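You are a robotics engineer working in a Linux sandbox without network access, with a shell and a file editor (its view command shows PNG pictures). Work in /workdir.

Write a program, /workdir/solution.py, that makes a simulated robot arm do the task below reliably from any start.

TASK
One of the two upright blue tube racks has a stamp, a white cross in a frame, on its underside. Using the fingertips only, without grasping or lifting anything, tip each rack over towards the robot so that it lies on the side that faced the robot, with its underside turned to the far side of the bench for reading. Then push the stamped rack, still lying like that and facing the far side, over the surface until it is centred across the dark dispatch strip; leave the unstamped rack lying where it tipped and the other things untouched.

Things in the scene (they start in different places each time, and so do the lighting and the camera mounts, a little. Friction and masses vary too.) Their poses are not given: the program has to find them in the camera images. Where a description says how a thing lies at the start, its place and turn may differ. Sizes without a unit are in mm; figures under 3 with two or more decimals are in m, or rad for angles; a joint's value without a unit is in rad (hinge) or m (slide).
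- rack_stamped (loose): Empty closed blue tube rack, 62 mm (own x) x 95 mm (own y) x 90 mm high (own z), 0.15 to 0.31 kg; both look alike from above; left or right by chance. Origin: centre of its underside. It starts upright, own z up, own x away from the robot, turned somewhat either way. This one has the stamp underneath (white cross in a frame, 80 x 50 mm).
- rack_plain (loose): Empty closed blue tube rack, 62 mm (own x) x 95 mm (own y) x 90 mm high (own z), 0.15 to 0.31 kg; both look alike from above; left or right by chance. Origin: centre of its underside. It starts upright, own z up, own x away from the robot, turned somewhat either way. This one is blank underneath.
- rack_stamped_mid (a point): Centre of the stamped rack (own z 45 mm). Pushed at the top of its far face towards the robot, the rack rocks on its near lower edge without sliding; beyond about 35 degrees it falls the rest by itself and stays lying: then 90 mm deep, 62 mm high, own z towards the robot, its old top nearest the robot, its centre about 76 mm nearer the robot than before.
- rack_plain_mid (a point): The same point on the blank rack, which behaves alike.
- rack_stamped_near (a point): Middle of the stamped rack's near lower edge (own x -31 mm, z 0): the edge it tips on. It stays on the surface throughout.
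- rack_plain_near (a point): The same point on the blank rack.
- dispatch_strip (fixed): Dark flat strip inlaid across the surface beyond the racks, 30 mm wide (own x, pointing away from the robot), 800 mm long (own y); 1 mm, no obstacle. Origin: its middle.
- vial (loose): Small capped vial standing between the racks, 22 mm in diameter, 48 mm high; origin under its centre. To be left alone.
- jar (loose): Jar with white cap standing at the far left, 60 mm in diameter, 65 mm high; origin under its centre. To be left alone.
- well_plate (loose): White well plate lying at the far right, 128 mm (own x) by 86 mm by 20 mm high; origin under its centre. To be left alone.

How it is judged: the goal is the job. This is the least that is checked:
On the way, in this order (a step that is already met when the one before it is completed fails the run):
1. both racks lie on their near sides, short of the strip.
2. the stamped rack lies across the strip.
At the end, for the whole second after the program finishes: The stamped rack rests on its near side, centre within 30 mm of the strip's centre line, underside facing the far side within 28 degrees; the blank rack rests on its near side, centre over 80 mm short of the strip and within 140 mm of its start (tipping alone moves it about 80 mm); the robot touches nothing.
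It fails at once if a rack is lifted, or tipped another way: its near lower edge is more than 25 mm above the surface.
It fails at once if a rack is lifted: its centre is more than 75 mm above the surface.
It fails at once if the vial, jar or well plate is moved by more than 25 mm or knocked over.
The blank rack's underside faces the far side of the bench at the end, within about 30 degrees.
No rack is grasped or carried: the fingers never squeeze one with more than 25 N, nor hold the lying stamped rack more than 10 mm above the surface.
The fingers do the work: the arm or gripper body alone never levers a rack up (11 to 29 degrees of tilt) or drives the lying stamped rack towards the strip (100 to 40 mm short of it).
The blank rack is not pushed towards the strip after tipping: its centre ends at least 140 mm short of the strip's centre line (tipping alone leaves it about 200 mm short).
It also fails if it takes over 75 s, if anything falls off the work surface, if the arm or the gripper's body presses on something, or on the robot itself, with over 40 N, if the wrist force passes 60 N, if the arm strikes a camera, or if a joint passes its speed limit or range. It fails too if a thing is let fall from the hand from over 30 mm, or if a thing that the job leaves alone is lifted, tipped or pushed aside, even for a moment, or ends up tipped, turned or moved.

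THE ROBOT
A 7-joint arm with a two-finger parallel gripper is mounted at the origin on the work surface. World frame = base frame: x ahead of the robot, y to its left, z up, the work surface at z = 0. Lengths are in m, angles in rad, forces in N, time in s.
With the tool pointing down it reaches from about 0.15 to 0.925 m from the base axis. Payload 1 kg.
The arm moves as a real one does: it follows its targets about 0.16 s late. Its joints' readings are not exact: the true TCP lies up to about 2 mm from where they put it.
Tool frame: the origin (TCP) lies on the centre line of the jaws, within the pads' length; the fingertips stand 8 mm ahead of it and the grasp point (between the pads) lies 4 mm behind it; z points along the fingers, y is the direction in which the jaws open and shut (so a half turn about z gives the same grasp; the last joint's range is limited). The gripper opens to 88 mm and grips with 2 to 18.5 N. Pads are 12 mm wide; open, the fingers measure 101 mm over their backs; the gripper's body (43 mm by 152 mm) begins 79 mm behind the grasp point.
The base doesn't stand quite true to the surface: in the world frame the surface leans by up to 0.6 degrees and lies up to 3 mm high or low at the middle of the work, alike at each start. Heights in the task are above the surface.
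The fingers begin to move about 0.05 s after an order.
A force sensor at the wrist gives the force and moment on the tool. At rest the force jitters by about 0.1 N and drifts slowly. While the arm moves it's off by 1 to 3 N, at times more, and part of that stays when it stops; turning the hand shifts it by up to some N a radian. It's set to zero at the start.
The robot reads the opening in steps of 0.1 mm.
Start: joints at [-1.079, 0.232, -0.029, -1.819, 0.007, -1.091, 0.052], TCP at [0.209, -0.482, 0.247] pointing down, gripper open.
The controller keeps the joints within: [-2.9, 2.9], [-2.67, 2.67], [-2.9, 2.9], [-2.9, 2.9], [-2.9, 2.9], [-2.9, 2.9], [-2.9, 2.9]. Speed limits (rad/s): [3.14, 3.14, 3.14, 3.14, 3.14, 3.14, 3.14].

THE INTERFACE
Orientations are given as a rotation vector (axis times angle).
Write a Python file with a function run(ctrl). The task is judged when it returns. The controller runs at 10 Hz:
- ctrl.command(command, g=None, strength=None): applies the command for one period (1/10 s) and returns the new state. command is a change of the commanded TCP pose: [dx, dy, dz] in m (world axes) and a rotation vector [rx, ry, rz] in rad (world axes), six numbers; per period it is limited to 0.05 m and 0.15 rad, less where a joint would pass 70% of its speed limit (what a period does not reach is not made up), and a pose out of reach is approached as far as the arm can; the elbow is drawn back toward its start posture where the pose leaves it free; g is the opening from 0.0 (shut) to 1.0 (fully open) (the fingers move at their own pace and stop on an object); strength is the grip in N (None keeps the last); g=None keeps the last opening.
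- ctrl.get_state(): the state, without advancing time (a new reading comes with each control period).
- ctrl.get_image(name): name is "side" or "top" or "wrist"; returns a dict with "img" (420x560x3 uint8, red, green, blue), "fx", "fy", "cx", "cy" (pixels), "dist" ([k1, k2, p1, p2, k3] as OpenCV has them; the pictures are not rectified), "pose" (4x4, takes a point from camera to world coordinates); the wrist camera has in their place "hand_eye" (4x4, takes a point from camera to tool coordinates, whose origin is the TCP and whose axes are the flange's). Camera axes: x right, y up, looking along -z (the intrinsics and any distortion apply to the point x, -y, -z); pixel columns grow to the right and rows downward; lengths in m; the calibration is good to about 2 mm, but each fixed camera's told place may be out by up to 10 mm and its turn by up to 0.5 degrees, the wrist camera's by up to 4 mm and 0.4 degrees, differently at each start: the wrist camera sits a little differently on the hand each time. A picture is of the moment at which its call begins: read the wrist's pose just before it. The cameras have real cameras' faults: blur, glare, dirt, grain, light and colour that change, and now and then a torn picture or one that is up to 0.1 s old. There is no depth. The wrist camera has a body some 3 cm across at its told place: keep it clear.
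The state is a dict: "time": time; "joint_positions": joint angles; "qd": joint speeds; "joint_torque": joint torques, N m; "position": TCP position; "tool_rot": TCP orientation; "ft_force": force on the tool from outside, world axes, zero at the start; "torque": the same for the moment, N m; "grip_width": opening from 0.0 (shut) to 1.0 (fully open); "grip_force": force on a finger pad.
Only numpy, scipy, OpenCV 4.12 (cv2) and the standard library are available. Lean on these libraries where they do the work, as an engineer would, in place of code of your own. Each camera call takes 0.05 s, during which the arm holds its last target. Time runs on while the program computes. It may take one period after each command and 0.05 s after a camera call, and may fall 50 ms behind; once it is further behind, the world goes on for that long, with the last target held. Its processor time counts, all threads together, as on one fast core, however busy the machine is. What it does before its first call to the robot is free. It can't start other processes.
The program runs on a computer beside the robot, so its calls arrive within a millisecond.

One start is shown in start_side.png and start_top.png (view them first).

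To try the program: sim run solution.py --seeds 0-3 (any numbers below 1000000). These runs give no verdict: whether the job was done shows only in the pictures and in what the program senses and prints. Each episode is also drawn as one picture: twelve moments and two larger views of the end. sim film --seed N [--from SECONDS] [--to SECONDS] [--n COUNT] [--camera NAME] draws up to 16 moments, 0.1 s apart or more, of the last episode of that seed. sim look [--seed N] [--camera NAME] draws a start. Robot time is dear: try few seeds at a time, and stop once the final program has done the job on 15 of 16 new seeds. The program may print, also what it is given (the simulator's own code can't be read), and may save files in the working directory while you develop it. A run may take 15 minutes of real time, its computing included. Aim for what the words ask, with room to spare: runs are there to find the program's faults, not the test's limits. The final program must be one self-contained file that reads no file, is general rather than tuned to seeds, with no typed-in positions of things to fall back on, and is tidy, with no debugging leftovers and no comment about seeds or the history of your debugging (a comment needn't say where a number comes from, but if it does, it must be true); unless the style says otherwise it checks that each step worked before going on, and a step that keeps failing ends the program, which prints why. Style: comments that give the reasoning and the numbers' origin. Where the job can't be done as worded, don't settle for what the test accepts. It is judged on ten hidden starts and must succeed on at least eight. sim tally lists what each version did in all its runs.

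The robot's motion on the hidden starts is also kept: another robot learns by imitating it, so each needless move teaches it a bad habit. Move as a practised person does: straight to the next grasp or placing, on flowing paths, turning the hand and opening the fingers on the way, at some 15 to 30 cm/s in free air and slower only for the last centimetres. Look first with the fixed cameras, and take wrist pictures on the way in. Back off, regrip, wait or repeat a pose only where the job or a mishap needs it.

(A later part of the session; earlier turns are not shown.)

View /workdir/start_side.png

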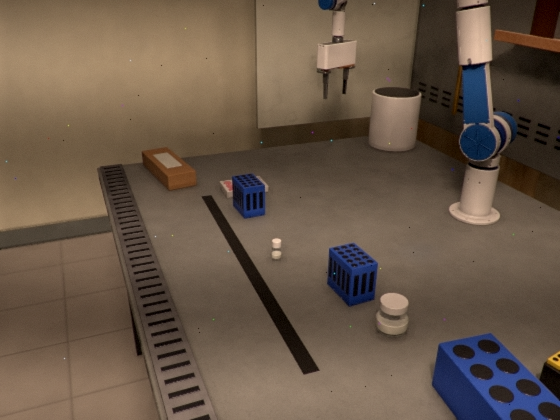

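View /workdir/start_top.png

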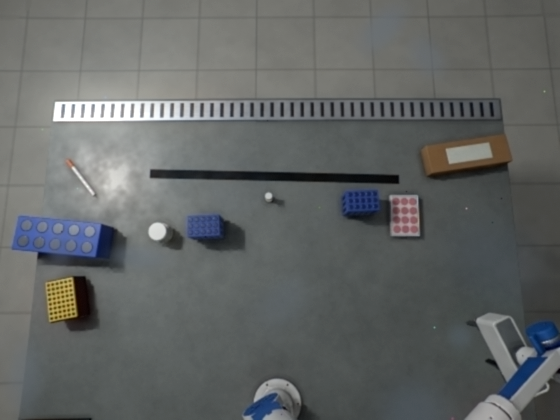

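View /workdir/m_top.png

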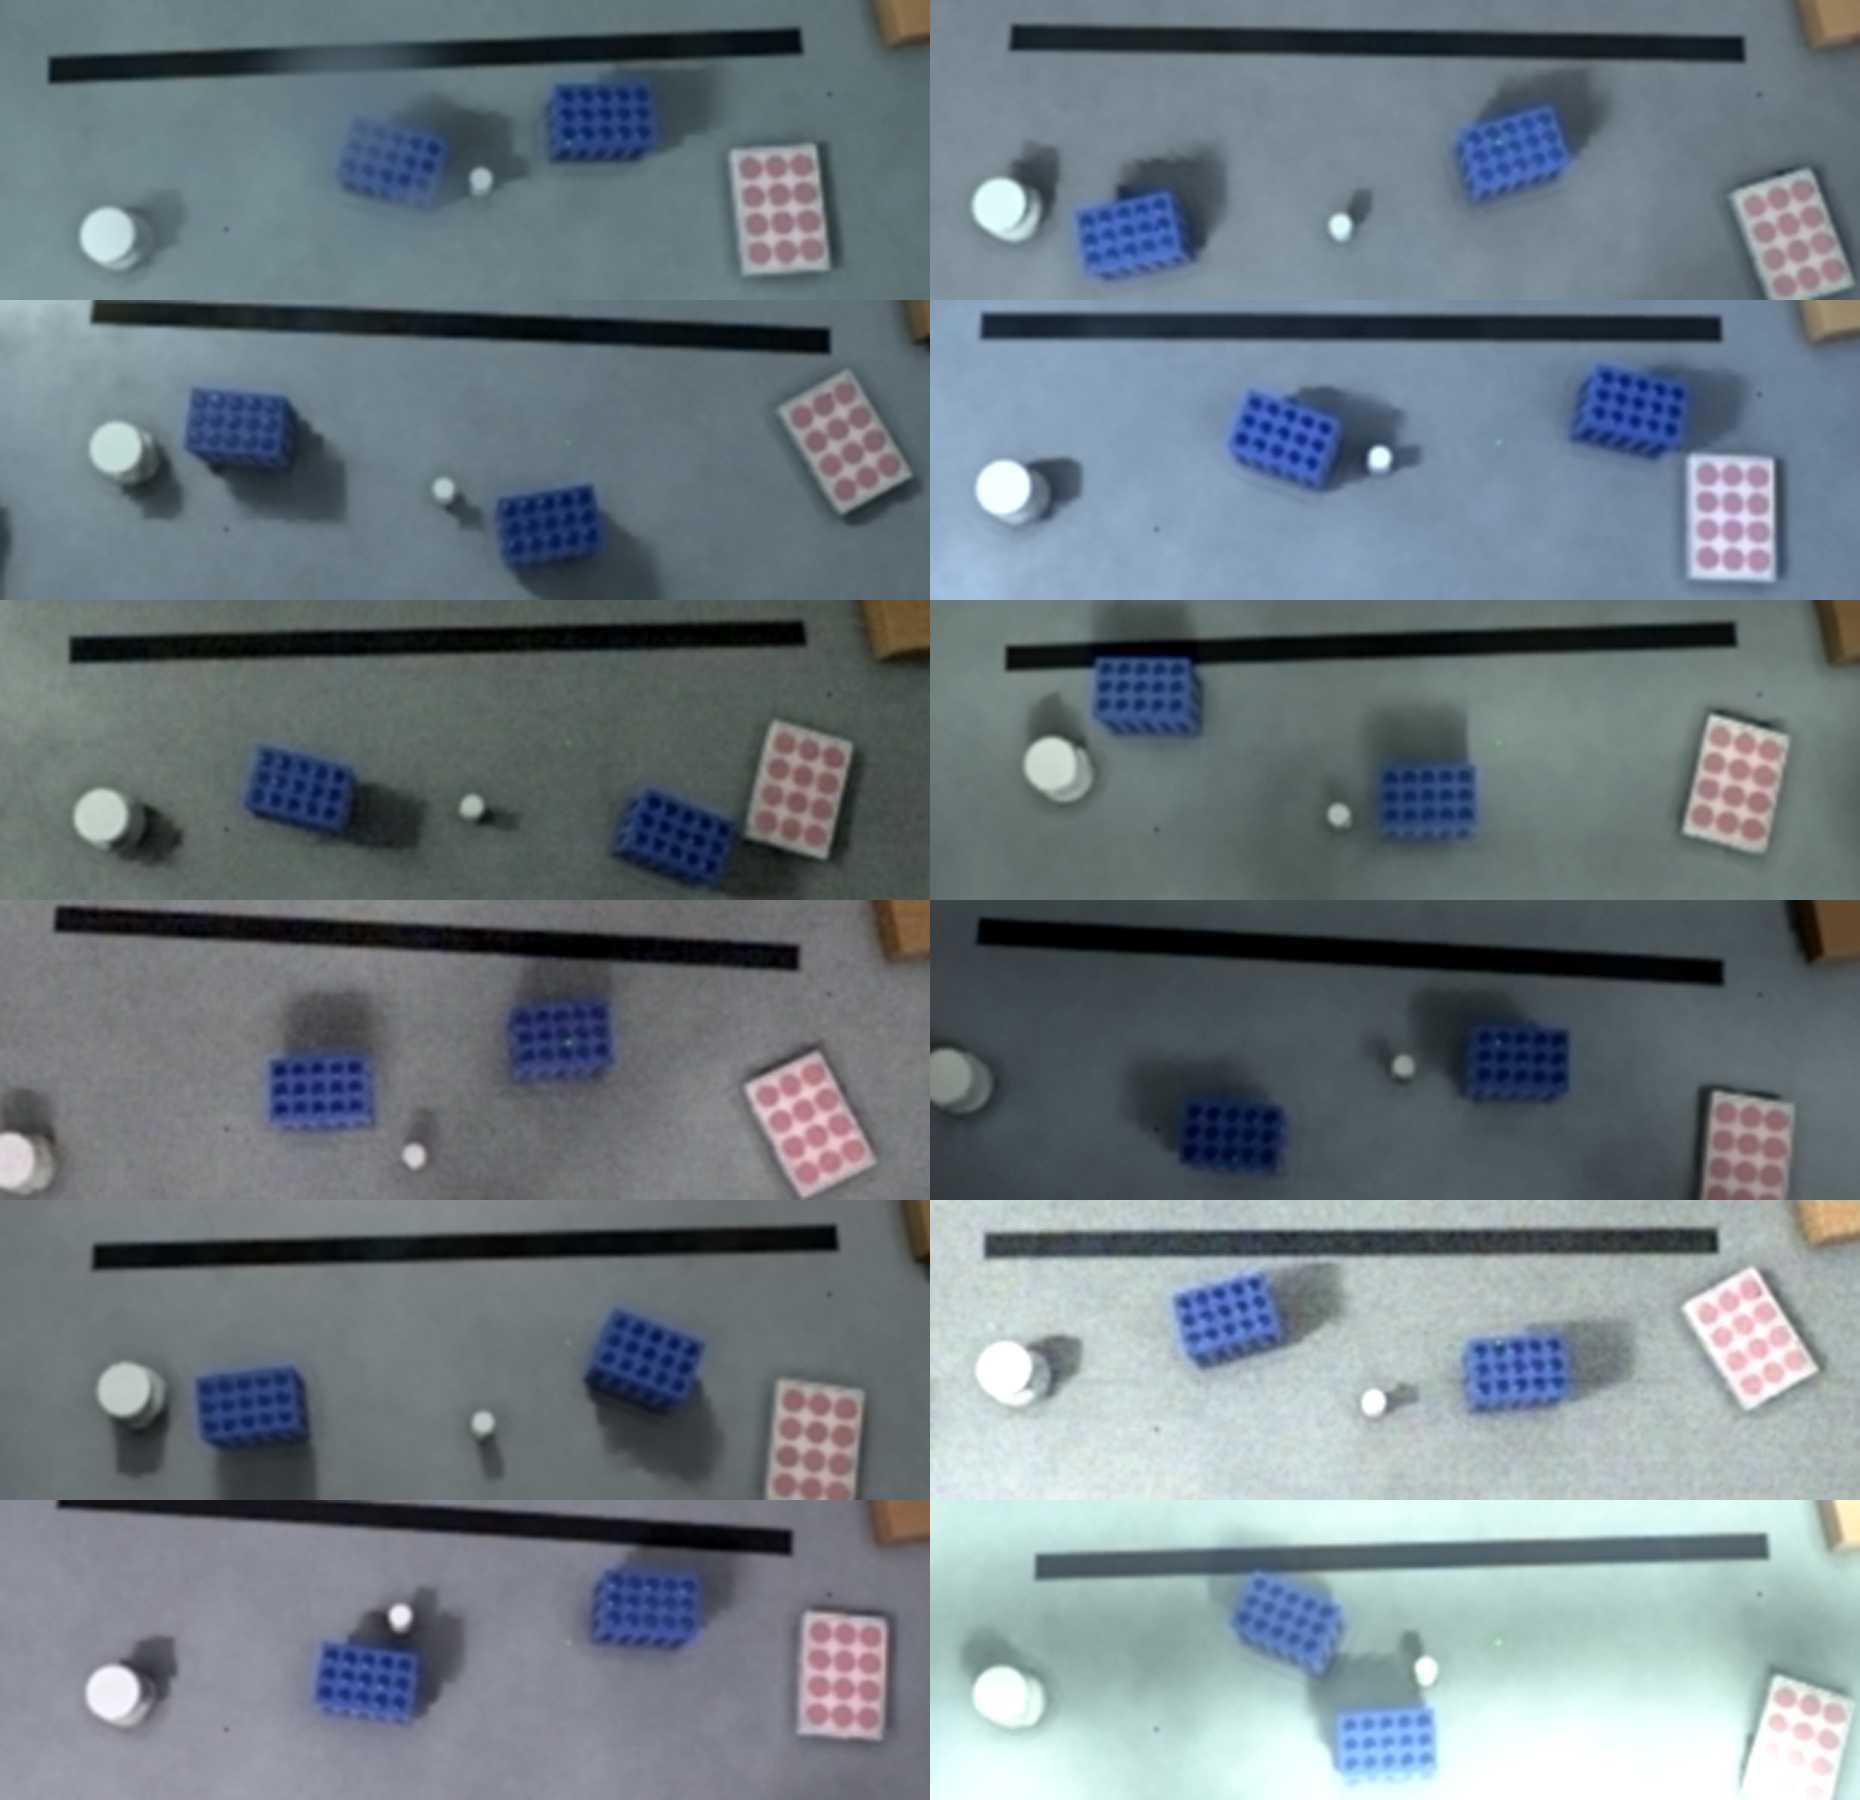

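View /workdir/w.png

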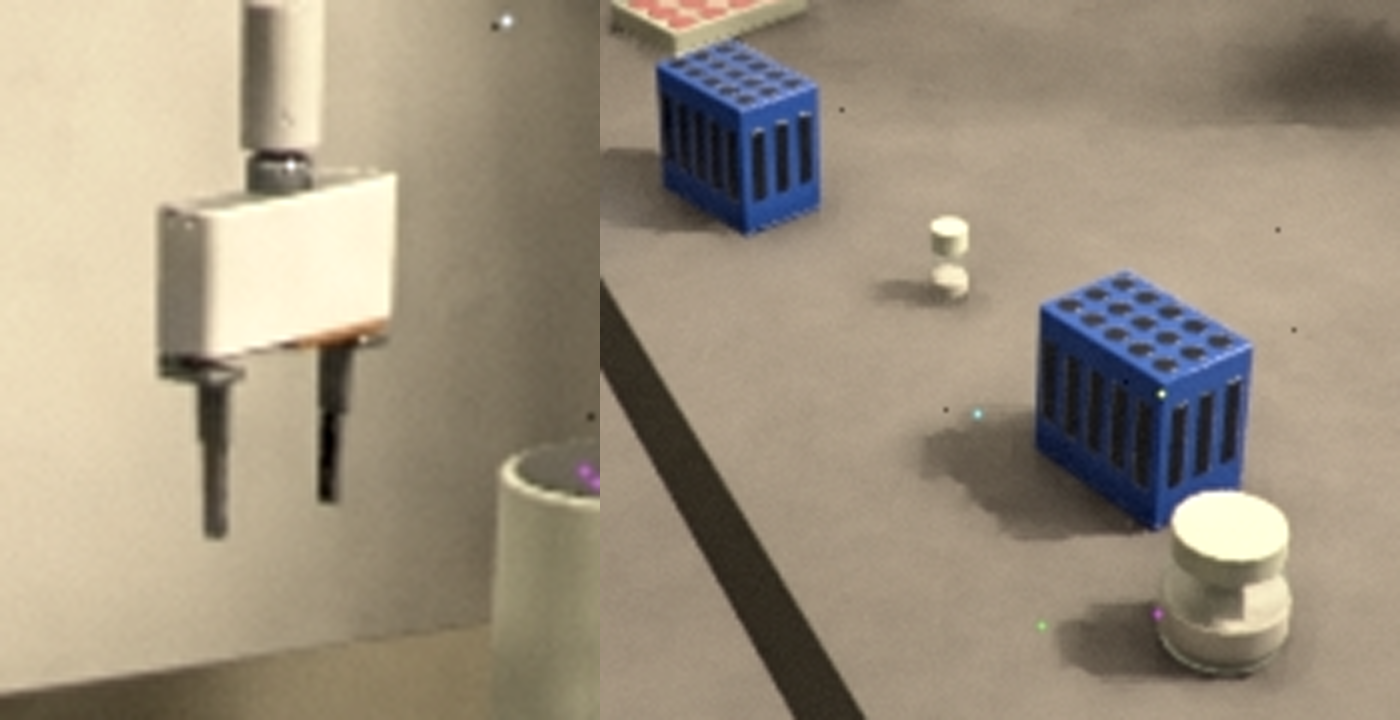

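```bash
cd /workdir; cat > vis.py <<'E'
import cv2
import numpy as np
from scipy.optimize import least_squares
from scipy.spatial.transform import Rotation

UPRIGHT = np.array([0.062, 0.095, 0.090])
LYING = np.array([0.090, 0.095, 0.062])

def axes(yaw):
    c, s = np.cos(yaw), np.sin(yaw)
    return np.array([[c, s], [-s, c]])

def footprint(pose, size):
    return pose[:2] + np.array([[1, 1], [-1, 1], [-1, -1], [1, -1]]) * size[:2] / 2 @ axes(pose[2])

def box(pose, size):
    f = footprint(pose, size)
    return np.vstack([np.c_[f, np.zeros(4)], np.c_[f, np.full(4, size[2])]])

class View:
    def __init__(self, shot, state=None):
        if state is None:
            pose = np.array(shot["pose"])
        else:
            tool = np.eye(4)
            tool[:3, :3] = Rotation.from_rotvec(state["tool_rot"]).as_matrix()
            tool[:3, 3] = state["position"]
            pose = tool @ shot["hand_eye"]
        self.R = pose[:3, :3] * [1, -1, -1]
        self.eye = pose[:3, 3].copy()
        self.K = np.array([[shot["fx"], 0, shot["cx"]], [0, shot["fy"], shot["cy"]], [0, 0, 1]])
        img = cv2.medianBlur(shot["img"], 3)
        if np.any(shot["dist"]):
            img = cv2.undistort(img, self.K, np.asarray(shot["dist"], float))
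        img = img.astype(np.float32)
        s = img[::6, ::6].reshape(-1, 3) + 1
        s = s[s.max(1) < 250]
        self.img = img / np.median(s / s.mean(1, keepdims=True), axis=0).astype(np.float32)
        r, g, b = cv2.split(cv2.GaussianBlur(self.img, (0, 0), 0.7))
        self.grey = (r + g + b) / 3
        self.blue = (b - (r + g) / 2) / (b + 15)
        self.pink = (r - (g + b) / 2) / (r + 15)

    def project(self, points):
        p = (points - self.eye) @ self.R @ self.K.T
        return p[..., :2] / np.maximum(p[..., 2:], 1e-3)

    def locate(self, pixels, z):
        rays = np.c_[pixels, np.ones(len(pixels))] @ np.linalg.inv(self.K).T @ self.R.T
        return (self.eye + rays * ((z - self.eye[2]) / rays[:, 2:]))[:, :2]
E
cat > t1.py <<'E'
from vis import *
import pickle
o=[]
for k in range(12):
    d=pickle.load(open(f'data/p{k}.pkl','rb'))
    v=View(d['top'])
    o.append(cv2.resize(np.dstack([v.blue*400,(v.blue>0.2)*100.,v.pink*800])[160:260,130:440].clip(0,255).astype(np.uint8),None,fx=3,fy=3,interpolation=0))
cv2.imwrite(f'm_top.png',np.vstack([np.hstack(o[i*2:i*2+2]) for i in range(6)]))
E
python3 t1.py
```

View /workdir/m_top.png

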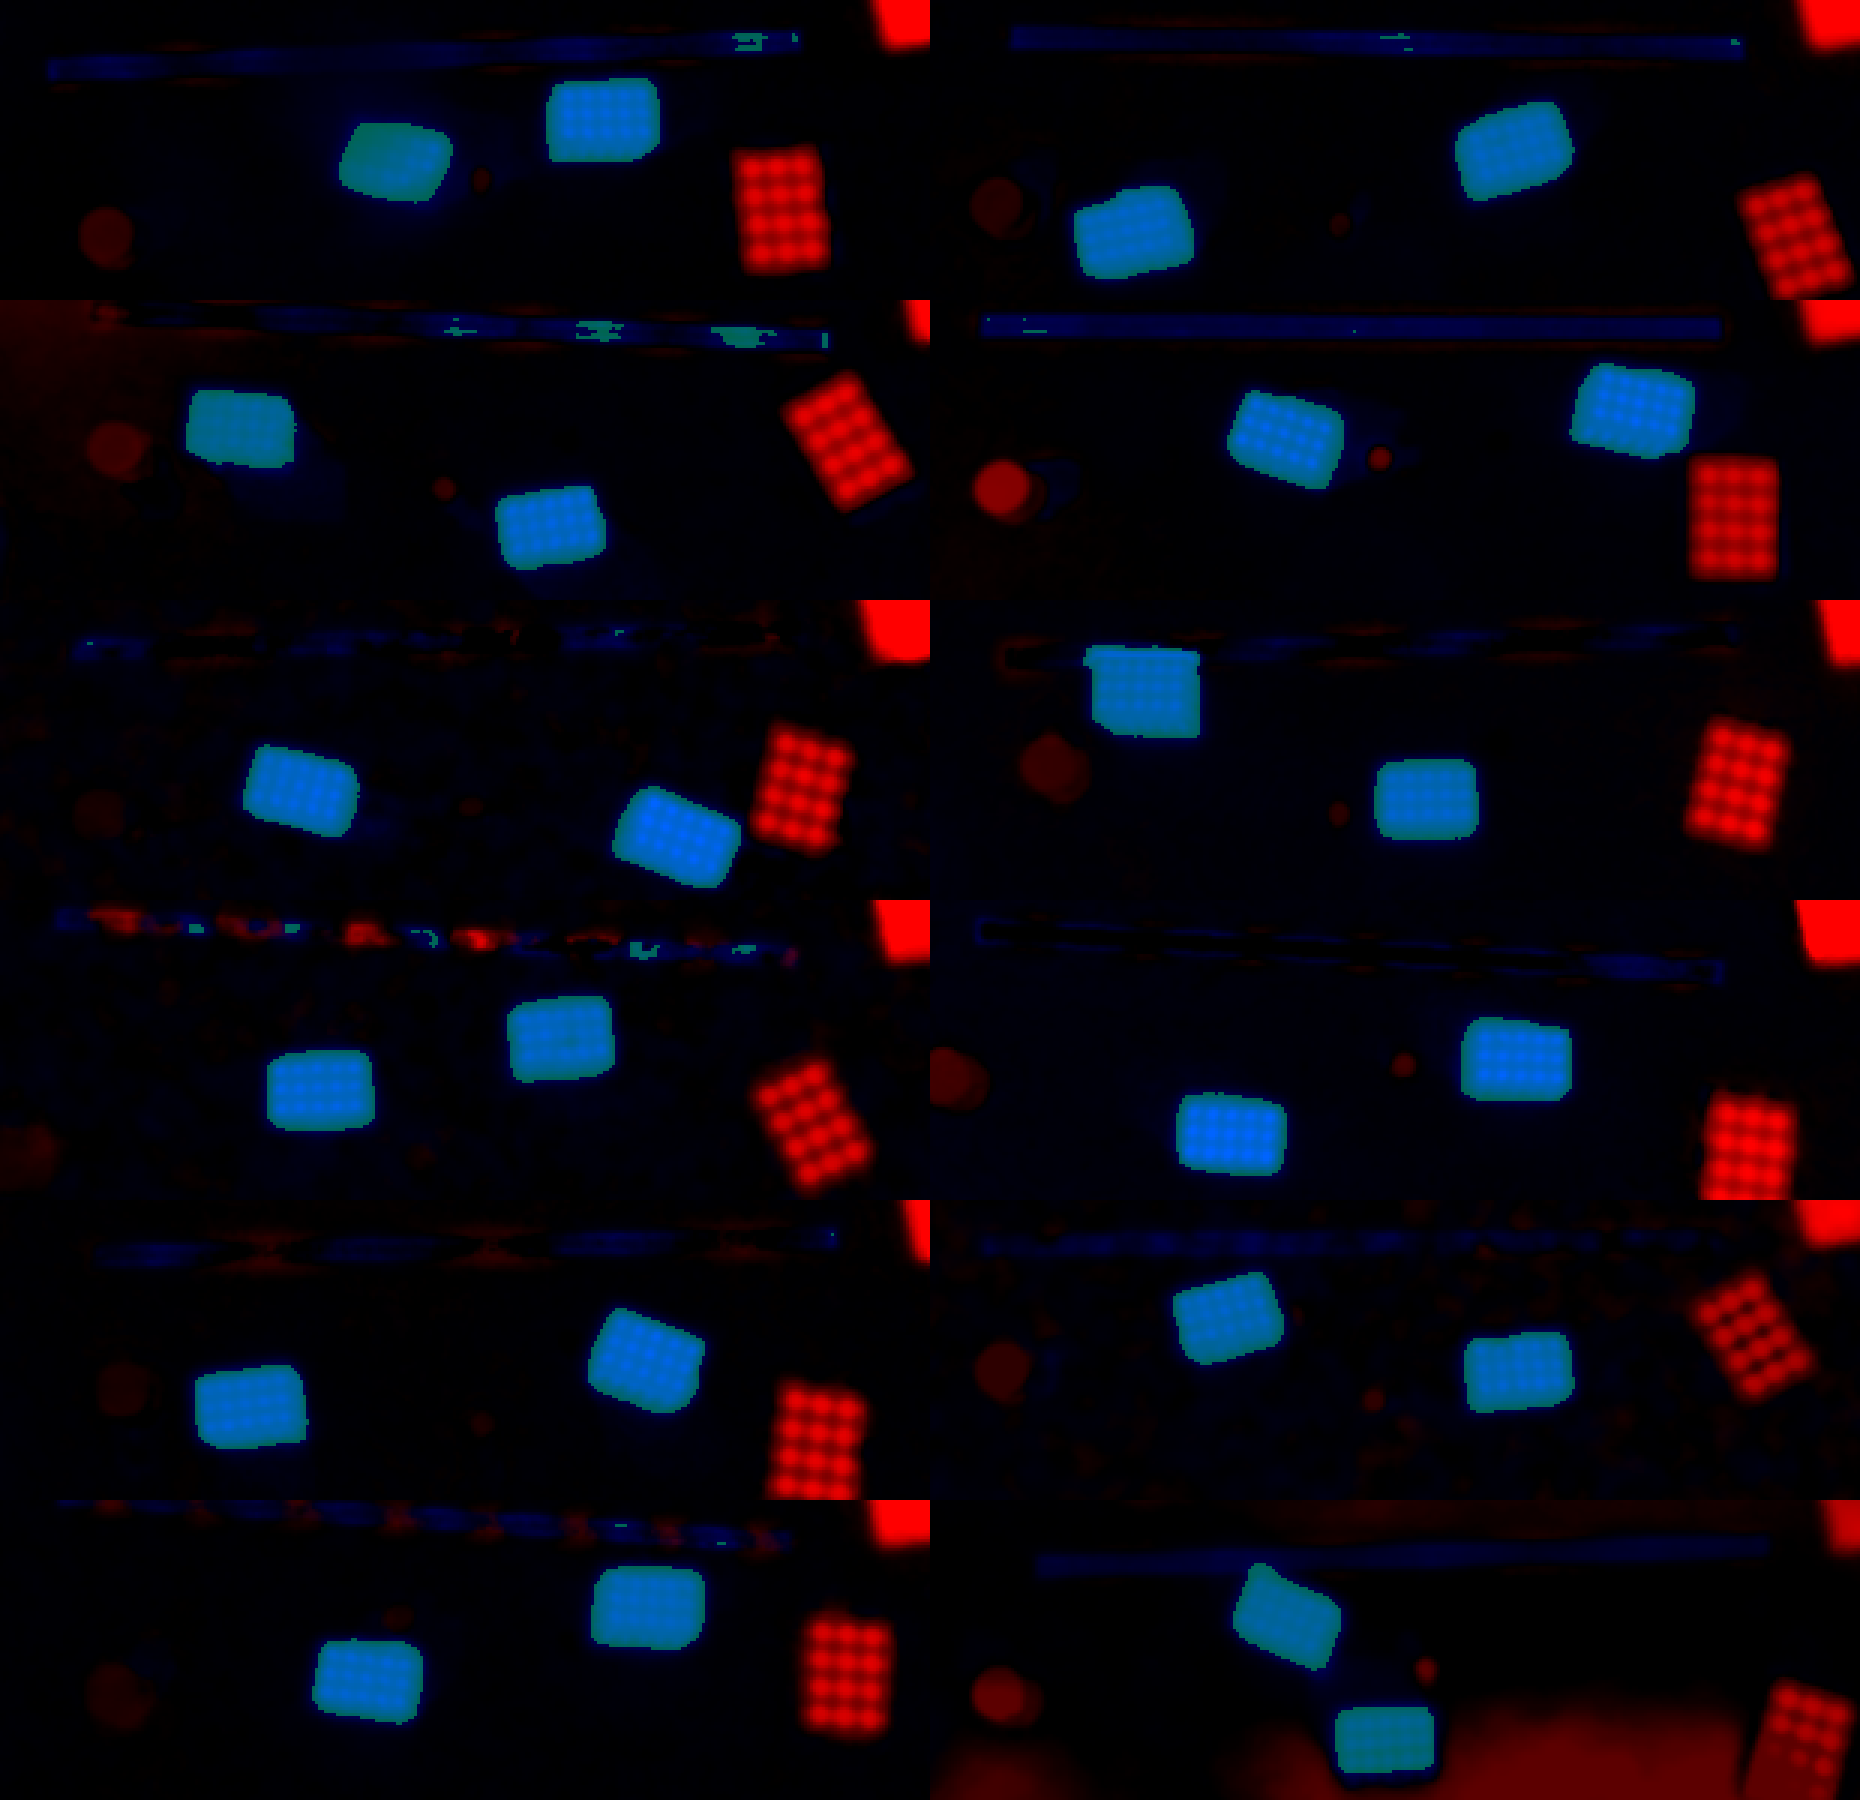

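```bash
cd /workdir; python3 - <<'E'
s=open('vis.py').read()
s=s.replace('''        self.img = img / np.median(s / s.mean(1, keepdims=True), axis=0).astype(np.float32)
        r, g, b = cv2.split(cv2.GaussianBlur(self.img, (0, 0), 0.7))
        self.grey = (r + g + b) / 3
        self.blue = (b - (r + g) / 2) / (b + 15)
        self.pink = (r - (g + b) / 2) / (r + 15)
''','''        tint = np.median(s / s.mean(1, keepdims=True), axis=0).astype(np.float32)
        img = np.minimum(img / tint, 255 / tint.max()) / np.float32(np.median(s))
        r, g, b = cv2.split(img)
        self.grey = (r + g + b) / 3
        self.blue = (b - np.maximum(r, g)) / (b + 0.3)
        self.pink = (r - np.maximum(g, b)) / (r + 0.3)
''')
s+='''
    def sample(self, channel, points):
        uv = self.project(points).astype(np.float32)
        return cv2.remap(channel, uv[..., 0], uv[..., 1], cv2.INTER_LINEAR, borderValue=np.nan)

def outside(points, corners):
    hull = corners[cv2.convexHull(corners.astype(np.float32), returnPoints=False)[:, 0]]
    e = np.roll(hull, -1, 0) - hull
    n = np.c_[e[:, 1], -e[:, 0]] / np.linalg.norm(e, axis=1, keepdims=True)
    return (points @ n.T - (n * hull).sum(1)).max(-1)

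def blue_outlines(view):
    mask = cv2.morphologyEx((view.blue > 0.14).astype(np.uint8), cv2.MORPH_OPEN, np.ones((3, 3)))
    cs, _ = cv2.findContours(mask, cv2.RETR_EXTERNAL, cv2.CHAIN_APPROX_NONE)
    return [c[:, 0].astype(float) for c in cs if len(c) > 40]

def fit_box(view, pts, guess, size):
    def res(p):
        return outside(pts, view.project(box(p, size))) - p[3]
    p = np.r_[guess, 0]
    for scale in (4, 1):
        p = least_squares(res, p, loss='cauchy', f_scale=scale, x_scale=[.001, .001, .02, 1], max_nfev=15).x
    return p, np.mean(np.abs(res(p)) < 1.5)

def find_racks(top):
    out = []
    for c in blue_outlines(top):
        g = top.locate(c, 0.07).astype(np.float32)
        (x, y), wh, _ = cv2.minAreaRect(g)
        if not (0.3 < x < 0.8 and abs(y) < 0.45 and 0.05 < min(wh)): continue
        out.append(fit_box(top, c, [x, y, 0], UPRIGHT))
    return sorted(out, key=lambda r: r[0][1])

CELL = 0.002
def grid(x, y, z):
    X, Y = np.meshgrid(np.arange(*x, CELL), np.arange(*y, CELL), indexing='ij')
    return np.dstack([X, Y, np.full_like(X, z)])

def find_strip(view, x, y):
    best = (-1,)
    for slope in np.arange(-0.12, 0.121, 0.01):
        g = grid(x, y, 0)[:, ::5].copy()
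        g[..., 0] -= slope * g[..., 1]
        m = cv2.blur(view.sample(view.grey, g), (1, 15))
        side = np.minimum(m[:-30], m[30:])
        sc = np.nanmean(np.clip(1 - m[15:-15] / (side + .05), 0, 1), axis=1)
        i = np.nanargmax(sc)
        best = max(best, (sc[i], x[0] + (i + 15) * CELL, slope))
    return best

def find_cap(view, x, y, z, r, keep):
    g = grid(x, y, z)
    m = np.log(view.sample(view.grey, g) + .1)
    n = int(r / CELL)
    inner = cv2.GaussianBlur(m, (0, 0), n * .4)
    fine = cv2.GaussianBlur(m, (0, 0), 1.2)
    ang = np.arange(12) * np.pi / 6
    sh = lambda im, d: np.array([np.roll(im, (round(d*np.cos(a)), round(d*np.sin(a))), (0, 1)) for a in ang])
    d = np.sort(sh(fine, r / CELL - 2.5) - sh(fine, r / CELL + 2.5), axis=0)
    sc = np.nan_to_num(d[:8].mean(0))
    sc[~keep(g[..., :2])] = 0
    i = np.unravel_index(sc.argmax(), sc.shape)
    s2 = sc.copy(); s2[np.linalg.norm(g - g[i], axis=-1) < .025] = 0
    return g[i][:2], sc[i], s2.max()

def find_plate(view):
    g = grid((.3, .8), (-.6, -.1), .02)
    m = np.nan_to_num(view.sample(view.pink, g))
    mask = cv2.morphologyEx((m > .05).astype(np.uint8), cv2.MORPH_CLOSE, np.ones((7, 7)))
    out=[]
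    for c in cv2.findContours(mask, cv2.RETR_EXTERNAL, cv2.CHAIN_APPROX_NONE)[0]:
        p = g[c[:, 0, 1], c[:, 0, 0], :2].astype(np.float32)
        r=cv2.minAreaRect(p)
        if min(r[1])>.05: out.append(r)
    return out
'''
open('vis.py','w').write(s)
E
cat > t1.py <<'E'
from vis import *
import pickle,time
np.set_printoptions(precision=3,suppress=True,linewidth=200)
for k in range(12):
    d=pickle.load(open(f'data/p{k}.pkl','rb'))
    t=time.time()
    v=View(d['top']); t1=time.time()
    r=find_racks(v); t2=time.time()
    print(k,[(p,round(q,2)) for p,q in r],np.array(find_strip(v,(.55,.9),(-.35,.35))))
    keep=lambda g: np.all([outside(v.project(np.dstack([g,np.full(g.shape[:2],.048)])),v.project(box(p,UPRIGHT)))>2 for p,q in r],axis=0)
    print('   vial',find_cap(v,(.4,.72),(-.2,.2),.048,.011,keep),'jar',find_cap(v,(.4,.75),(.2,.55),.065,.028,keep))
    print('   ',[np.hstack(a) for a in find_plate(v)],t1-t,t2-t1,time.time()-t2)
E
python3 t1.py
```

```text
0 [(array([ 0.595, -0.167,  0.043,  0.108]), np.float64(1.0)), (array([ 0.555,  0.039, -0.211, -0.468]), np.float64(0.9))] [0.635 0.678 0.03 ]
   vial (array([ 0.538, -0.046]), np.float32(0.49245626), np.float32(0.18015113)) jar (array([0.484, 0.32 ]), np.float32(0.35091418), np.float32(0.05023445))
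    [array([ 0.739, -0.531,  0.119,  0.153,  8.584]), array([ 0.508, -0.35 ,  0.127,  0.091,  2.386])] 0.00909113883972168 0.01743173599243164 0.03241896629333496
1 [(array([ 0.552, -0.13 ,  0.264,  0.649]), np.float64(0.99)), (array([0.475, 0.252, 0.228, 0.194]), np.float64(0.96))] [ 0.689  0.684 -0.04 ]
   vial (array([0.48 , 0.044]), np.float32(0.4347531), np.float32(0.2839976)) jar (array([0.506, 0.386]), np.float32(0.3021973), np.float32(0.071522474))
    [array([ 0.722, -0.524,  0.116,  0.169,  8.297]), array([ 0.461, -0.42 ,  0.121,  0.088, 16.504])] 0.005167245864868164 0.011495351791381836 0.031472206115722656
2 [(array([ 0.47 , -0.092,  0.173,  0.261]), np.float64(0.99)), (array([ 0.564,  0.223, -0.055, -1.021]), np.float64(0.99))] [ 0.757  0.69  -0.02 ]
   vial (array([0.506, 0.014]), np.float32(0.37922987), np.float32(0.2269732)) jar (array([0.538, 0.346]), np.float32(0.31046996), np.float32(0.11171178))
    [array([ 0.739, -0.536,  0.116,  0.142,  7.595]), array([ 0.569, -0.404,  0.128,  0.092, 29.427])] 0.0042383670806884766 0.010977506637573242 0.032665252685546875
3 [(array([ 0.59 , -0.268, -0.211,  0.269]), np.float64(0.99)), (array([ 0.567,  0.082, -0.32 ,  0.275]), np.float64(0.99))] [ 0.675  0.696 -0.02 ]
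   vial (array([ 0.548, -0.01 ]), np.float32(0.6297428), np.float32(0.17187595)) jar (array([0.52, 0.36]), np.float32(0.2140483), np.float32(0.048173845))
    [array([ 0.727, -0.532,  0.109,  0.155,  8.915]), array([ 0.484, -0.373,  0.093,  0.128, 86.1  ])] 0.004978179931640625 0.011910438537597656 0.032588958740234375
4 [(array([ 0.483, -0.243, -0.376,  0.563]), np.float64(0.98)), (array([ 0.525,  0.137, -0.226,  0.329]), np.float64(1.0))] [0.834 0.7   0.04 ]
   vial (array([ 0.512, -0.036]), np.float32(0.5587099), np.float32(0.3773417)) jar (array([0.494, 0.334]), np.float32(0.4409523), np.float32(0.07107711))
    [array([ 0.738, -0.527,  0.146,  0.12 , 90.   ]), array([ 0.54 , -0.385,  0.094,  0.128, 74.055])] 0.005316972732543945 0.01170802116394043 0.03269457817077637
5 [(array([ 0.512, -0.037,  0.024,  0.544]), np.float64(0.99)), (array([ 0.621,  0.249, -0.042,  0.73 ]), np.float64(0.84))] [0.774 0.688 0.04 ]
   vial (array([0.498, 0.05 ]), np.float32(0.5680809), np.float32(0.3677035)) jar (array([0.544, 0.34 ]), np.float32(0.3653672), np.float32(0.14290436))
    [array([ 0.721, -0.53 ,  0.116,  0.156,  6.953]), array([ 0.537, -0.36 ,  0.093,  0.132, 74.358])] 0.005400180816650391 0.014905691146850586 0.0319058895111084
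6 [(array([ 0.58 , -0.126,  0.099,  0.16 ]), np.float64(1.0)), (array([0.524, 0.112, 0.071, 0.344]), np.float64(0.99))] [ 0.816  0.696 -0.04 ]
   vial (array([0.462, 0.018]), np.float32(0.47243196), np.float32(0.44825804)) jar (array([0.45 , 0.418]), np.float32(0.38690162), np.float32(0.06474698))
    [array([ 0.735, -0.532,  0.123,  0.148,  6.17 ]), array([ 0.5  , -0.387,  0.128,  0.092, 25.769])] 0.00519251823425293 0.01073598861694336 0.03185391426086426
7 [(array([ 0.554, -0.163, -0.047,  0.276]), np.float64(1.0)), (array([ 0.471,  0.119, -0.044,  0.629]), np.float64(0.98))] [ 0.909  0.676 -0.03 ]
   vial (array([ 0.548, -0.05 ]), np.float32(0.5421579), np.float32(0.40398496)) jar (array([0.522, 0.404]), np.float32(0.4543397), np.float32(0.14521682))
    [array([ 0.733, -0.533,  0.134,  0.13 , 90.   ]), array([ 0.464, -0.408,  0.101,  0.134, 83.29 ])] 0.005276679992675781 0.010761022567749023 0.031697750091552734
8 [(array([ 0.556, -0.184, -0.338,  0.328]), np.float64(0.97)), (array([ 0.499,  0.205,  0.159, -0.419]), np.float64(1.0))] [0.809 0.684 0.05 ]
   vial (array([ 0.49 , -0.024]), np.float32(0.43551385), np.float32(0.41035798)) jar (array([0.51, 0.33]), np.float32(0.36665612), np.float32(0.084217206))
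    [array([ 0.736, -0.529,  0.142,  0.124, 90.   ]), array([ 0.479, -0.362,  0.093,  0.128, 82.405])] 0.004250526428222656 0.011187076568603516 0.0321507453918457
9 [(array([ 0.549, -0.144,  0.072, -0.316]), np.float64(0.98)), (array([ 0.613,  0.148,  0.213, -0.42 ]), np.float64(0.94))] [ 0.598  0.704 -0.02 ]
   vial (array([0.524, 0.004]), np.float32(0.2238502), np.float32(0.17406465)) jar (array([0.564, 0.376]), np.float32(0.110325836), np.float32(0.047366675))
    [array([ 0.738, -0.525,  0.15 ,  0.12 , 90.   ]), array([ 0.586, -0.395,  0.122,  0.09 , 27.15 ])] 0.005049705505371094 0.011838674545288086 0.031908512115478516
10 [(array([ 0.591, -0.214, -0.032,  0.359]), np.float64(1.0)), (array([ 0.509,  0.066, -0.07 ,  0.504]), np.float64(0.98))] [ 0.765  0.69  -0.04 ]
   vial (array([0.574, 0.038]), np.float32(0.71500856), np.float32(0.35037452)) jar (array([0.488, 0.32 ]), np.float32(0.32758793), np.float32(0.051664617))
    [array([ 0.733, -0.528,  0.121,  0.16 ,  7.815]), array([ 0.531, -0.427,  0.097,  0.128, 82.875])] 0.005125284194946289 0.012241840362548828 0.03135251998901367
11 [(array([ 0.464,  0.003,  0.032, -1.415]), np.float64(1.0)), (array([ 0.588,  0.102, -0.438, -0.499]), np.float64(1.0))] [0.459 0.666 0.02 ]
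   vial (array([ 0.534, -0.038]), np.float32(0.19782196), np.float32(0.12367273)) jar (array([0.512, 0.392]), np.float32(0.09235726), np.float32(0.03709718))
    [array([ 0.722, -0.536,  0.114,  0.147,  8.746]), array([ 0.478, -0.431,  0.089,  0.081, 68.199])] 0.005459785461425781 0.012501716613769531 0.03223681449890137
```

```bash
cd /workdir; time sim look --seed 20 --camera top; ls pics; python3 -c "
import cv2,glob
for f in glob.glob('pics/*'): print(f,cv2.imread(f).shape)"
```

```text
picture: /workdir/pics/look_1.png
look_1.png
pics/look_1.png (420, 560, 3)

real	0m1.328s
user	0m0.016s
sys	0m0.008s
```

```bash
cd /workdir; mkdir -p looks; for s in $(seq 100 199); do for c in top; do f=$(sim look --seed $s --camera $c | awk '/picture/{print $2}'); cp $f looks/${c}_$s.png; done; done; cat > t2.py <<'E'
from vis import *
import pickle,time
np.set_printoptions(precision=3,suppress=True,linewidth=200)
shot=pickle.load(open(f'data/p0.pkl','rb'))['top']
shot['pose']=np.mean([pickle.load(open(f'data/p{k}.pkl','rb'))['top']['pose'] for k in range(12)],0)
L={}
def rim(p,size):
    f=footprint(p,size); return np.vstack([np.linspace(f[i],f[(i+1)%4],20) for i in range(4)])
def dist(pts,p,size):
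    q=np.abs((pts-p[:2])@axes(p[2]).T)-size[:2]/2
    return (np.linalg.norm(np.maximum(q,0),axis=-1)+np.minimum(q.max(-1),0)).min()
for k in range(100,200):
    shot['img']=cv2.imread(f'looks/top_{k}.png')[...,::-1].copy()
    v=View(shot); r=find_racks(v)
    if len(r)!=2: print(k,'racks',r); continue
    keep=lambda g: np.all([outside(v.project(np.dstack([g,np.full(g.shape[:2],.048)])),v.project(box(p,UPRIGHT)))>2 for p,q in r],axis=0)
    vial=find_cap(v,(.4,.72),(-.12,.12),.048,.011,keep); jar=find_cap(v,(.4,.75),(.2,.55),.065,.028,keep)
    pl=[a for a in find_plate(v) if a[0][0]<.66]
    if len(pl)!=1: print(k,'plate',pl); continue
    (x,y),(w,h),a=pl[0]; pl=np.array([x,y,np.radians(a if w>h else a-90)])
    st=find_strip(v,(.55,.9),(-.35,.35))
    out=[]
    def cl(p,size): return np.array([dist(vial[0][None],p,size)-.011,dist(jar[0][None],p,size)-.03,dist(rim(pl,np.array([.128,.086])),p,size)])
    for p,q in r:
        l=np.r_[p[:2]-.076*axes(p[2])[0],p[2]]
        lane=min(cl(np.r_[x,l[1],l[2]],LYING).min() for x in np.linspace(l[0],st[1],20))
        out+=[cl(p,UPRIGHT).min(),cl(l,LYING).min(),lane]
    L[k]=dict(r=[p[:3] for p,q in r],vial=vial[0],jar=jar[0],plate=pl,strip=st[1:])
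    out=np.array(out)*1000
    print(k,r[0][0][:3],r[1][0][:3],vial[0],np.array(vial[1:]),out.round(),'FALL' if min(out[[1,4]])<8 else '', 'lane' if min(out[[2,5]])<5 else '', 'badfit' if min(q for p,q in r)<.8 else '')
pickle.dump(L,open('layouts.pkl','wb'))
E
python3 t2.py
```

```text
100 [ 0.512 -0.109  0.177] [ 0.604  0.184 -0.074] [0.496 0.   ] [0.524 0.459] [ 51.  60.  56. 146. 117. 117.]   
101 [ 0.476 -0.208 -0.118] [0.533 0.139 0.009] [0.474 0.024] [0.508 0.111] [107. 135. 113.  62.  56.  56.]   
102 [ 0.53  -0.227 -0.187] [0.548 0.272 0.245] [ 0.458 -0.024] [0.501 0.27 ] [35. 46. 46. 27. 24. 24.]   
103 [ 0.642 -0.194  0.08 ] [0.57  0.171 0.069] [0.506 0.022] [0.48  0.137] [84. 71. 68. 95. 86. 83.]   
104 [ 0.463 -0.069  0.115] [ 0.585  0.072 -0.308] [ 0.54  -0.018] [0.489 0.201] [ 40. 102.  -3.  41.  43.  43.]  lane 
105 [ 0.57  -0.136  0.107] [0.546 0.201 0.102] [ 0.484 -0.006] [0.384 0.145] [ 89.  80.  80. 118. 119. 119.]   
106 [ 0.567 -0.05   0.148] [0.541 0.227 0.223] [0.446 0.01 ] [0.455 0.387] [74. 18. 18. 68. 65. 65.]   
107 [ 0.477 -0.185  0.072] [0.5   0.141 0.015] [0.602 0.002] [0.394 0.189] [108. 113.  87. 104. 140.  78.]   
108 [ 0.434 -0.192 -0.11 ] [ 0.524  0.102 -0.196] [0.55  0.002] [0.48  0.136] [157. 169. 123.  37.  78.  48.]   
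109 [ 0.504 -0.143 -0.175] [ 0.526  0.176 -0.119] [0.586 0.012] [0.407 0.154] [111. 135.  76. 108. 108.  96.]   
110 [ 0.479 -0.248 -0.129] [0.54  0.106 0.019] [ 0.482 -0.034] [0.467 0.102] [38. 61. 44. 85. 81. 80.]   
111 [ 0.508 -0.091  0.34 ] [ 0.554  0.143 -0.013] [0.504 0.022] [0.707 0.181] [49. 78. 68. 65. 63. 63.]   
112 [ 0.604 -0.178 -0.12 ] [ 0.554  0.137 -0.254] [0.574 0.012] [0.381 0.203] [129. 127. 118.  60.  96.  76.]   
113 [ 0.593 -0.164 -0.056] [ 0.599  0.022 -0.071] [ 0.522 -0.048] [0.585 0.291] [68. 53. 51. 38. 17. 17.]   
114 [ 0.549 -0.242 -0.088] [0.479 0.188 0.305] [ 0.462 -0.014] [0.591 0.308] [ 64.  57.  57.  98. 104. 104.]   
115 [ 0.619 -0.096  0.211] [ 0.482  0.072 -0.103] [ 0.572 -0.002] [0.341 0.262] [ 44.  44.  44.  57. 118.  19.]   
116 [ 0.464 -0.124  0.123] [0.483 0.227 0.309] [ 0.548 -0.008] [0.333 0.165] [ 77. 130.  61.  91. 138. 100.]   
117 [ 0.442 -0.239 -0.086] [ 0.549 -0.001 -0.151] [0.478 0.024] [1.184 0.224] [100. 109. 101.  32. -45. -46.] FALL lane 
118 [ 0.602 -0.221  0.024] [0.506 0.159 0.263] [0.566 0.   ] [0.322 0.108] [ 79.  96.  71. 103. 120.  71.]   
119 [ 0.478 -0.087  0.053] [ 0.53   0.168 -0.037] [ 0.56 -0.02] [0.561 0.169] [ 45. 106.  11.  96.  83.  82.]   
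120 [ 0.528 -0.247 -0.374] [0.488 0.225 0.361] [0.546 0.   ] [0.381 0.148] [60. 87. 83. 26. 27. 27.]   
121 [ 0.443 -0.049  0.008] [0.586 0.095 0.006] [0.482 0.052] [1.055 0.196] [ 43.  78.  43.  62. -16. -16.] FALL lane 
122 [ 0.579 -0.093  0.016] [0.627 0.125 0.015] [ 0.546 -0.004] [0.561 0.238] [31. 31. 31. 85. 70. 69.]   
123 [ 0.509 -0.233 -0.461] [ 0.576  0.115 -0.203] [0.568 0.002] [0.459 0.162] [69. 96. 96. 54. 69. 62.]   
124 [ 0.498 -0.012  0.379] [0.566 0.228 0.25 ] [ 0.586 -0.044] [0.468 0.176] [ 31.  91. -54.  27.  33.  32.]  lane 
125 [ 0.597 -0.098  0.118] [ 0.648  0.028 -0.185] [0.53  0.014] [0.393 0.147] [ 64.  60.  60.  71. -19. -19.] FALL lane 
126 [ 0.609 -0.04   0.479] [ 0.63   0.131 -0.04 ] [0.478 0.028] [0.435 0.206] [ 81.  63.  63. 121.  56.  56.]   
127 [ 0.49  -0.128  0.129] [0.494 0.178 0.121] [0.446 0.05 ] [0.467 0.121] [123. 124. 124.  69.  62.  55.]   
128 [ 0.627 -0.091  0.166] [0.495 0.182 0.324] [0.56 0.03] [0.441 0.333] [73. 71. 71. 76. 96. 58.]   
129 [ 0.551 -0.18   0.001] [0.438 0.096 0.101] [ 0.47  -0.024] [0.377 0.294] [61. 81. 61. 65. 80. 50.]   
130 [ 0.49  -0.024  0.023] [0.492 0.121 0.06 ] [0.406 0.042] [0.255 0.133] [44. 10. 10. 54. 15. 14.]   
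131 [ 0.613 -0.248 -0.032] [ 0.499  0.16  -0.003] [0.554 0.01 ] [0.408 0.24 ] [ 73.  62.  62.  95. 116.  92.]   
132 [ 0.559 -0.168  0.163] [0.428 0.125 0.204] [0.5   0.036] [0.455 0.332] [132. 133. 112.  47.  89.   8.]   
133 [ 0.501 -0.055  0.335] [0.478 0.141 0.246] [0.554 0.032] [0.454 0.285] [ 40. 100.  42.  68.  99.  23.]   
134 [ 0.471 -0.07   0.182] [ 0.578  0.06  -0.19 ] [0.5   0.068] [0.515 0.149] [ 75. 107.  86.  36. -52. -52.] FALL lane 
135 [ 0.472 -0.252 -0.095] [0.596 0.119 0.03 ] [0.498 0.026] [0.454 0.335] [51. 68. 43. 71. 31. 31.]   
136 [ 0.571 -0.118 -0.018] [0.576 0.16  0.044] [ 0.598 -0.028] [0.422 0.236] [ 32.  60.  30. 130. 137. 124.]   
137 [ 0.606 -0.263 -0.254] [0.493 0.085 0.159] [ 0.506 -0.012] [0.513 0.408] [46. 55. 55. 40. 47. 21.]   
138 [ 0.536 -0.14  -0.147] [0.5   0.063 0.097] [ 0.538 -0.028] [0.462 0.131] [53. 55. 36. 36. 65. 21.]   
139 [ 0.501 -0.215 -0.175] [ 0.526  0.186 -0.207] [0.524 0.002] [0.4   0.142] [107. 119. 115.  76.  78.  50.]   
140 [ 0.477 -0.147 -0.062] [ 0.626  0.2   -0.087] [0.56 0.04] [0.541 0.224] [ 82.  99.  82. 108.  68.  68.]   
141 [ 0.441 -0.115  0.048] [ 0.575  0.218 -0.034] [ 0.512 -0.006] [0.471 0.146] [ 62. 111.  52. 112.  57.  57.]   
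142 [ 0.66 -0.2   0.05] [ 0.56   0.056 -0.064] [0.48  0.052] [0.522 0.211] [171. 163. 163.  37. -49. -49.] FALL lane 
143 [ 0.565 -0.064 -0.024] [0.517 0.194 0.114] [ 0.452 -0.066] [0.471 0.216] [ 71. -19. -19.  34.  46.  38.] FALL lane 
144 [ 0.539 -0.176 -0.215] [0.569 0.128 0.226] [0.462 0.002] [0.447 0.4  ] [126.  99.  95. 102.  41.  41.]   
145 [ 0.554 -0.226  0.06 ] [ 0.482  0.168 -0.041] [ 0.578 -0.008] [0.419 0.107] [ 76.  77.  66. 125. 125. 119.]   
146 [ 0.582 -0.084  0.263] [0.509 0.21  0.171] [ 0.454 -0.012] [0.436 0.192] [82. 45. 45. 81. 73. 73.]   
147 [ 0.572 -0.048  0.134] [0.546 0.2   0.304] [ 0.472 -0.018] [0.506 0.2  ] [ 54. -16. -16.  41.  53.  50.] FALL lane 
148 [ 0.525 -0.033  0.355] [ 0.441  0.086 -0.003] [ 0.652 -0.104] [0.991 0.413] [ 79. 130. -19. 193. 194. 131.]  lane 
149 [ 0.502 -0.147  0.288] [0.559 0.127 0.066] [0.502 0.006] [0.605 0.193] [ 90. 113. 106.  66.  58.  55.]   
150 [ 0.577 -0.126 -0.146] [ 0.467  0.215 -0.025] [0.53  0.002] [0.429 0.205] [ 69.  62.  53. 141. 159. 135.]   
151 [ 0.484 -0.181 -0.176] [0.574 0.071 0.203] [ 0.486 -0.016] [0.485 0.134] [104. 104.  86.  65.   9.   5.]   
152 [ 0.472 -0.125  0.144] [ 0.464  0.099 -0.082] [0.706 0.108] [0.634 0.444] [219. 219. 180. 134. 148. -54.]  lane 
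153 [ 0.453 -0.028  0.057] [0.498 0.226 0.258] [0.506 0.042] [0.539 0.183] [21. 79. 14. 77. 95. 90.]   
154 [ 0.506 -0.112  0.015] [ 0.46   0.083 -0.124] [ 0.44  -0.038] [0.48  0.108] [33. 17. 17. 64. 68. 67.]   
155 [ 0.471 -0.129  0.06 ] [ 0.492  0.106 -0.089] [0.458 0.012] [0.57  0.285] [83. 86. 84. 39. 39. 39.]   
156 [ 0.43  -0.166 -0.303] [0.525 0.024 0.039] [ 0.454 -0.046] [0.424 0.143] [63. 65. 28. 36.  8.  6.]   
157 [ 0.624 -0.069  0.121] [0.573 0.197 0.088] [ 0.514 -0.002] [0.442 0.216] [66. 21. 21. 86. 87. 87.]   
158 [ 0.475 -0.083  0.057] [ 0.554  0.054 -0.093] [ 0.556 -0.052] [0.602 0.101] [ 41. 103. -25.  47.  61.  50.]  lane 
159 [ 0.53  -0.257 -0.255] [0.564 0.223 0.233] [ 0.466 -0.01 ] [0.523 0.226] [46. 83. 61. 41. 46. 46.]   
160 [ 0.551 -0.098 -0.006] [ 0.561  0.226 -0.089] [0.522 0.002] [0.461 0.182] [42. 42. 41. 71. 51. 48.]   
161 [ 0.586 -0.183 -0.094] [ 0.458  0.174 -0.004] [0.518 0.046] [0.488 0.157] [126. 128. 128.  75. 111.  70.]   
162 [ 0.55  -0.197  0.045] [ 0.561  0.083 -0.318] [ 0.542 -0.032] [0.732 0.184] [85. 87. 80. 57. 73. 69.]   
163 [ 0.498 -0.161 -0.314] [ 0.639  0.069 -0.018] [ 0.584 -0.022] [0.738 0.209] [100. 120.  45.  39.  33.  33.]   
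164 [ 0.504 -0.182 -0.182] [ 0.569  0.167 -0.06 ] [ 0.482 -0.044] [0.458 0.109] [75. 73. 58. 74. 81. 66.]   
165 [ 0.513 -0.26   0.063] [0.573 0.159 0.295] [0.568 0.032] [0.442 0.096] [60. 61. 54. 63. 62. 36.]   
166 [ 0.539 -0.04  -0.115] [ 0.477  0.124 -0.016] [0.572 0.048] [0.459 0.437] [ 32.  58.  16.  60. 119.  18.]   
167 [ 0.461 -0.102  0.22 ] [ 0.465  0.044 -0.233] [ 0.524 -0.04 ] [0.427 0.132] [33. 95. 12. 39. 99. 34.]   
168 plate []
169 [ 0.458 -0.037  0.213] [0.604 0.258 0.184] [0.518 0.03 ] [0.575 0.283] [32. 93. 17. 37. 37. 37.]   
170 [ 0.487 -0.056  0.22 ] [ 0.563  0.099 -0.342] [ 0.548 -0.01 ] [0.394 0.139] [28. 90. -4. 50. 70. 64.]  lane 
171 [ 0.577 -0.148  0.063] [0.601 0.263 0.111] [0.57  0.016] [0.484 0.163] [105. 108. 100.  89.  88.  88.]   
172 [ 0.546 -0.076  0.003] [0.498 0.222 0.243] [0.524 0.016] [0.61  0.313] [34. 35. 34. 43. 95. 47.]   
173 [ 0.54  -0.098 -0.059] [0.58  0.185 0.033] [0.552 0.054] [0.471 0.113] [94. 99. 86. 72. 72. 69.]   
174 [ 0.6   -0.186  0.073] [0.548 0.248 0.469] [ 0.568 -0.056] [0.447 0.132] [74. 74. 74. 31.  3.  3.] FALL lane 
175 [ 0.478 -0.114 -0.131] [0.489 0.112 0.017] [ 0.516 -0.004] [0.393 0.173] [56. 75. 36. 58. 78. 55.]   
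176 [ 0.507 -0.196 -0.36 ] [0.598 0.204 0.37 ] [ 0.55 -0.03] [0.425 0.142] [112. 113.  68. 140. 141. 135.]   badfit
177 [ 0.534 -0.127  0.218] [0.553 0.154 0.238] [ 0.498 -0.006] [0.36  0.167] [ 68.  71.  71. 101.  84.  74.]   
178 [ 0.523 -0.126 -0.016] [0.512 0.175 0.277] [0.49 0.04] [0.486 0.198] [107. 107. 106.  70.  65.  45.]   
179 [ 0.502 -0.1    0.012] [ 0.508  0.216 -0.042] [ 0.522 -0.002] [0.602 0.259] [ 39.  61.  40. 124. 135. 118.]   
180 [ 0.519 -0.221 -0.339] [0.48  0.127 0.26 ] [ 0.44 -0.02] [0.505 0.112] [ 89. 106. 100.  84.  73.  59.]   
181 [ 0.508 -0.2   -0.165] [ 0.614  0.081 -0.078] [ 0.508 -0.014] [0.559 0.195] [80. 85. 83. 76. 44. 44.]   
182 [ 0.444 -0.113 -0.015] [0.47  0.192 0.084] [ 0.53  -0.036] [0.443 0.205] [ 51. 109.  17. 116. 136. 121.]   
183 [ 0.592 -0.095  0.018] [0.467 0.272 0.285] [0.5   0.016] [0.472 0.172] [ 77.  55.  55.  64. 106.  79.]   
184 [ 0.566 -0.128  0.155] [0.494 0.249 0.344] [ 0.578 -0.006] [0.534 0.261] [60. 83. 69. 33. 79. 53.]   
185 [ 0.57  -0.157 -0.207] [0.502 0.182 0.112] [0.48  0.006] [0.455 0.133] [119.  83.  81. 114. 114. 104.]   
186 [ 0.524 -0.109  0.067] [0.534 0.265 0.142] [0.608 0.014] [0.488 0.215] [ 81. 130.  67.  26.  29.  28.]   
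187 [ 0.5   -0.192 -0.143] [ 0.589  0.031 -0.136] [ 0.46  -0.022] [0.491 0.192] [108. 104.  95.  81.  11.  11.]   
188 [ 0.498 -0.145  0.085] [0.566 0.26  0.101] [ 0.566 -0.01 ] [0.403 0.16 ] [ 84. 126.  80.  45.  32.  32.]   
189 [ 0.559 -0.28  -0.314] [0.573 0.094 0.23 ] [0.498 0.02 ] [0.484 0.238] [ 67.  60.  60.  49.  -4. -10.] FALL lane 
190 [ 0.592 -0.185 -0.26 ] [0.636 0.257 0.07 ] [ 0.524 -0.02 ] [0.488 0.37 ] [ 59.  59.  59. 121.  77.  77.]   
191 [ 0.574 -0.255 -0.215] [0.584 0.137 0.179] [ 0.482 -0.014] [0.356 0.102] [ 85.  87.  87. 116.  72.  72.]   
192 [ 0.569 -0.144  0.031] [ 0.555  0.14  -0.162] [ 0.474 -0.002] [0.445 0.155] [104.  87.  87.  98.  95.  95.]   
193 [ 0.549 -0.062 -0.002] [0.579 0.232 0.072] [0.552 0.034] [0.619 0.097] [ 38.  48.  37. 106.  46.  46.]   
194 [ 0.604 -0.144  0.023] [ 0.531  0.048 -0.147] [0.454 0.038] [0.365 0.18 ] [157. 130. 130.  32. -38. -38.] FALL lane 
195 [ 0.451 -0.212 -0.003] [0.569 0.198 0.155] [ 0.546 -0.032] [0.489 0.146] [118. 145.  87. 159. 156. 154.]   
196 [ 0.574 -0.055  0.309] [ 0.457  0.022 -0.257] [ 0.658 -0.01 ] [0.617 0.318] [ 51. 113.  -2. 160. 222. -14.]  lane 
197 [ 0.535 -0.043  0.103] [0.486 0.251 0.33 ] [ 0.46  -0.026] [0.997 0.212] [ 31. -34. -34.  35.  37.  37.] FALL lane 
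198 [ 0.568 -0.16  -0.189] [0.526 0.057 0.019] [0.596 0.038] [0.44  0.105] [141. 143. 118.  27.  89. -41.]  lane 
199 [ 0.486 -0.178 -0.163] [ 0.535  0.191 -0.186] [ 0.484 -0.044] [0.404 0.272] [ 74.  74.  57. 107. 101.  90.]
```

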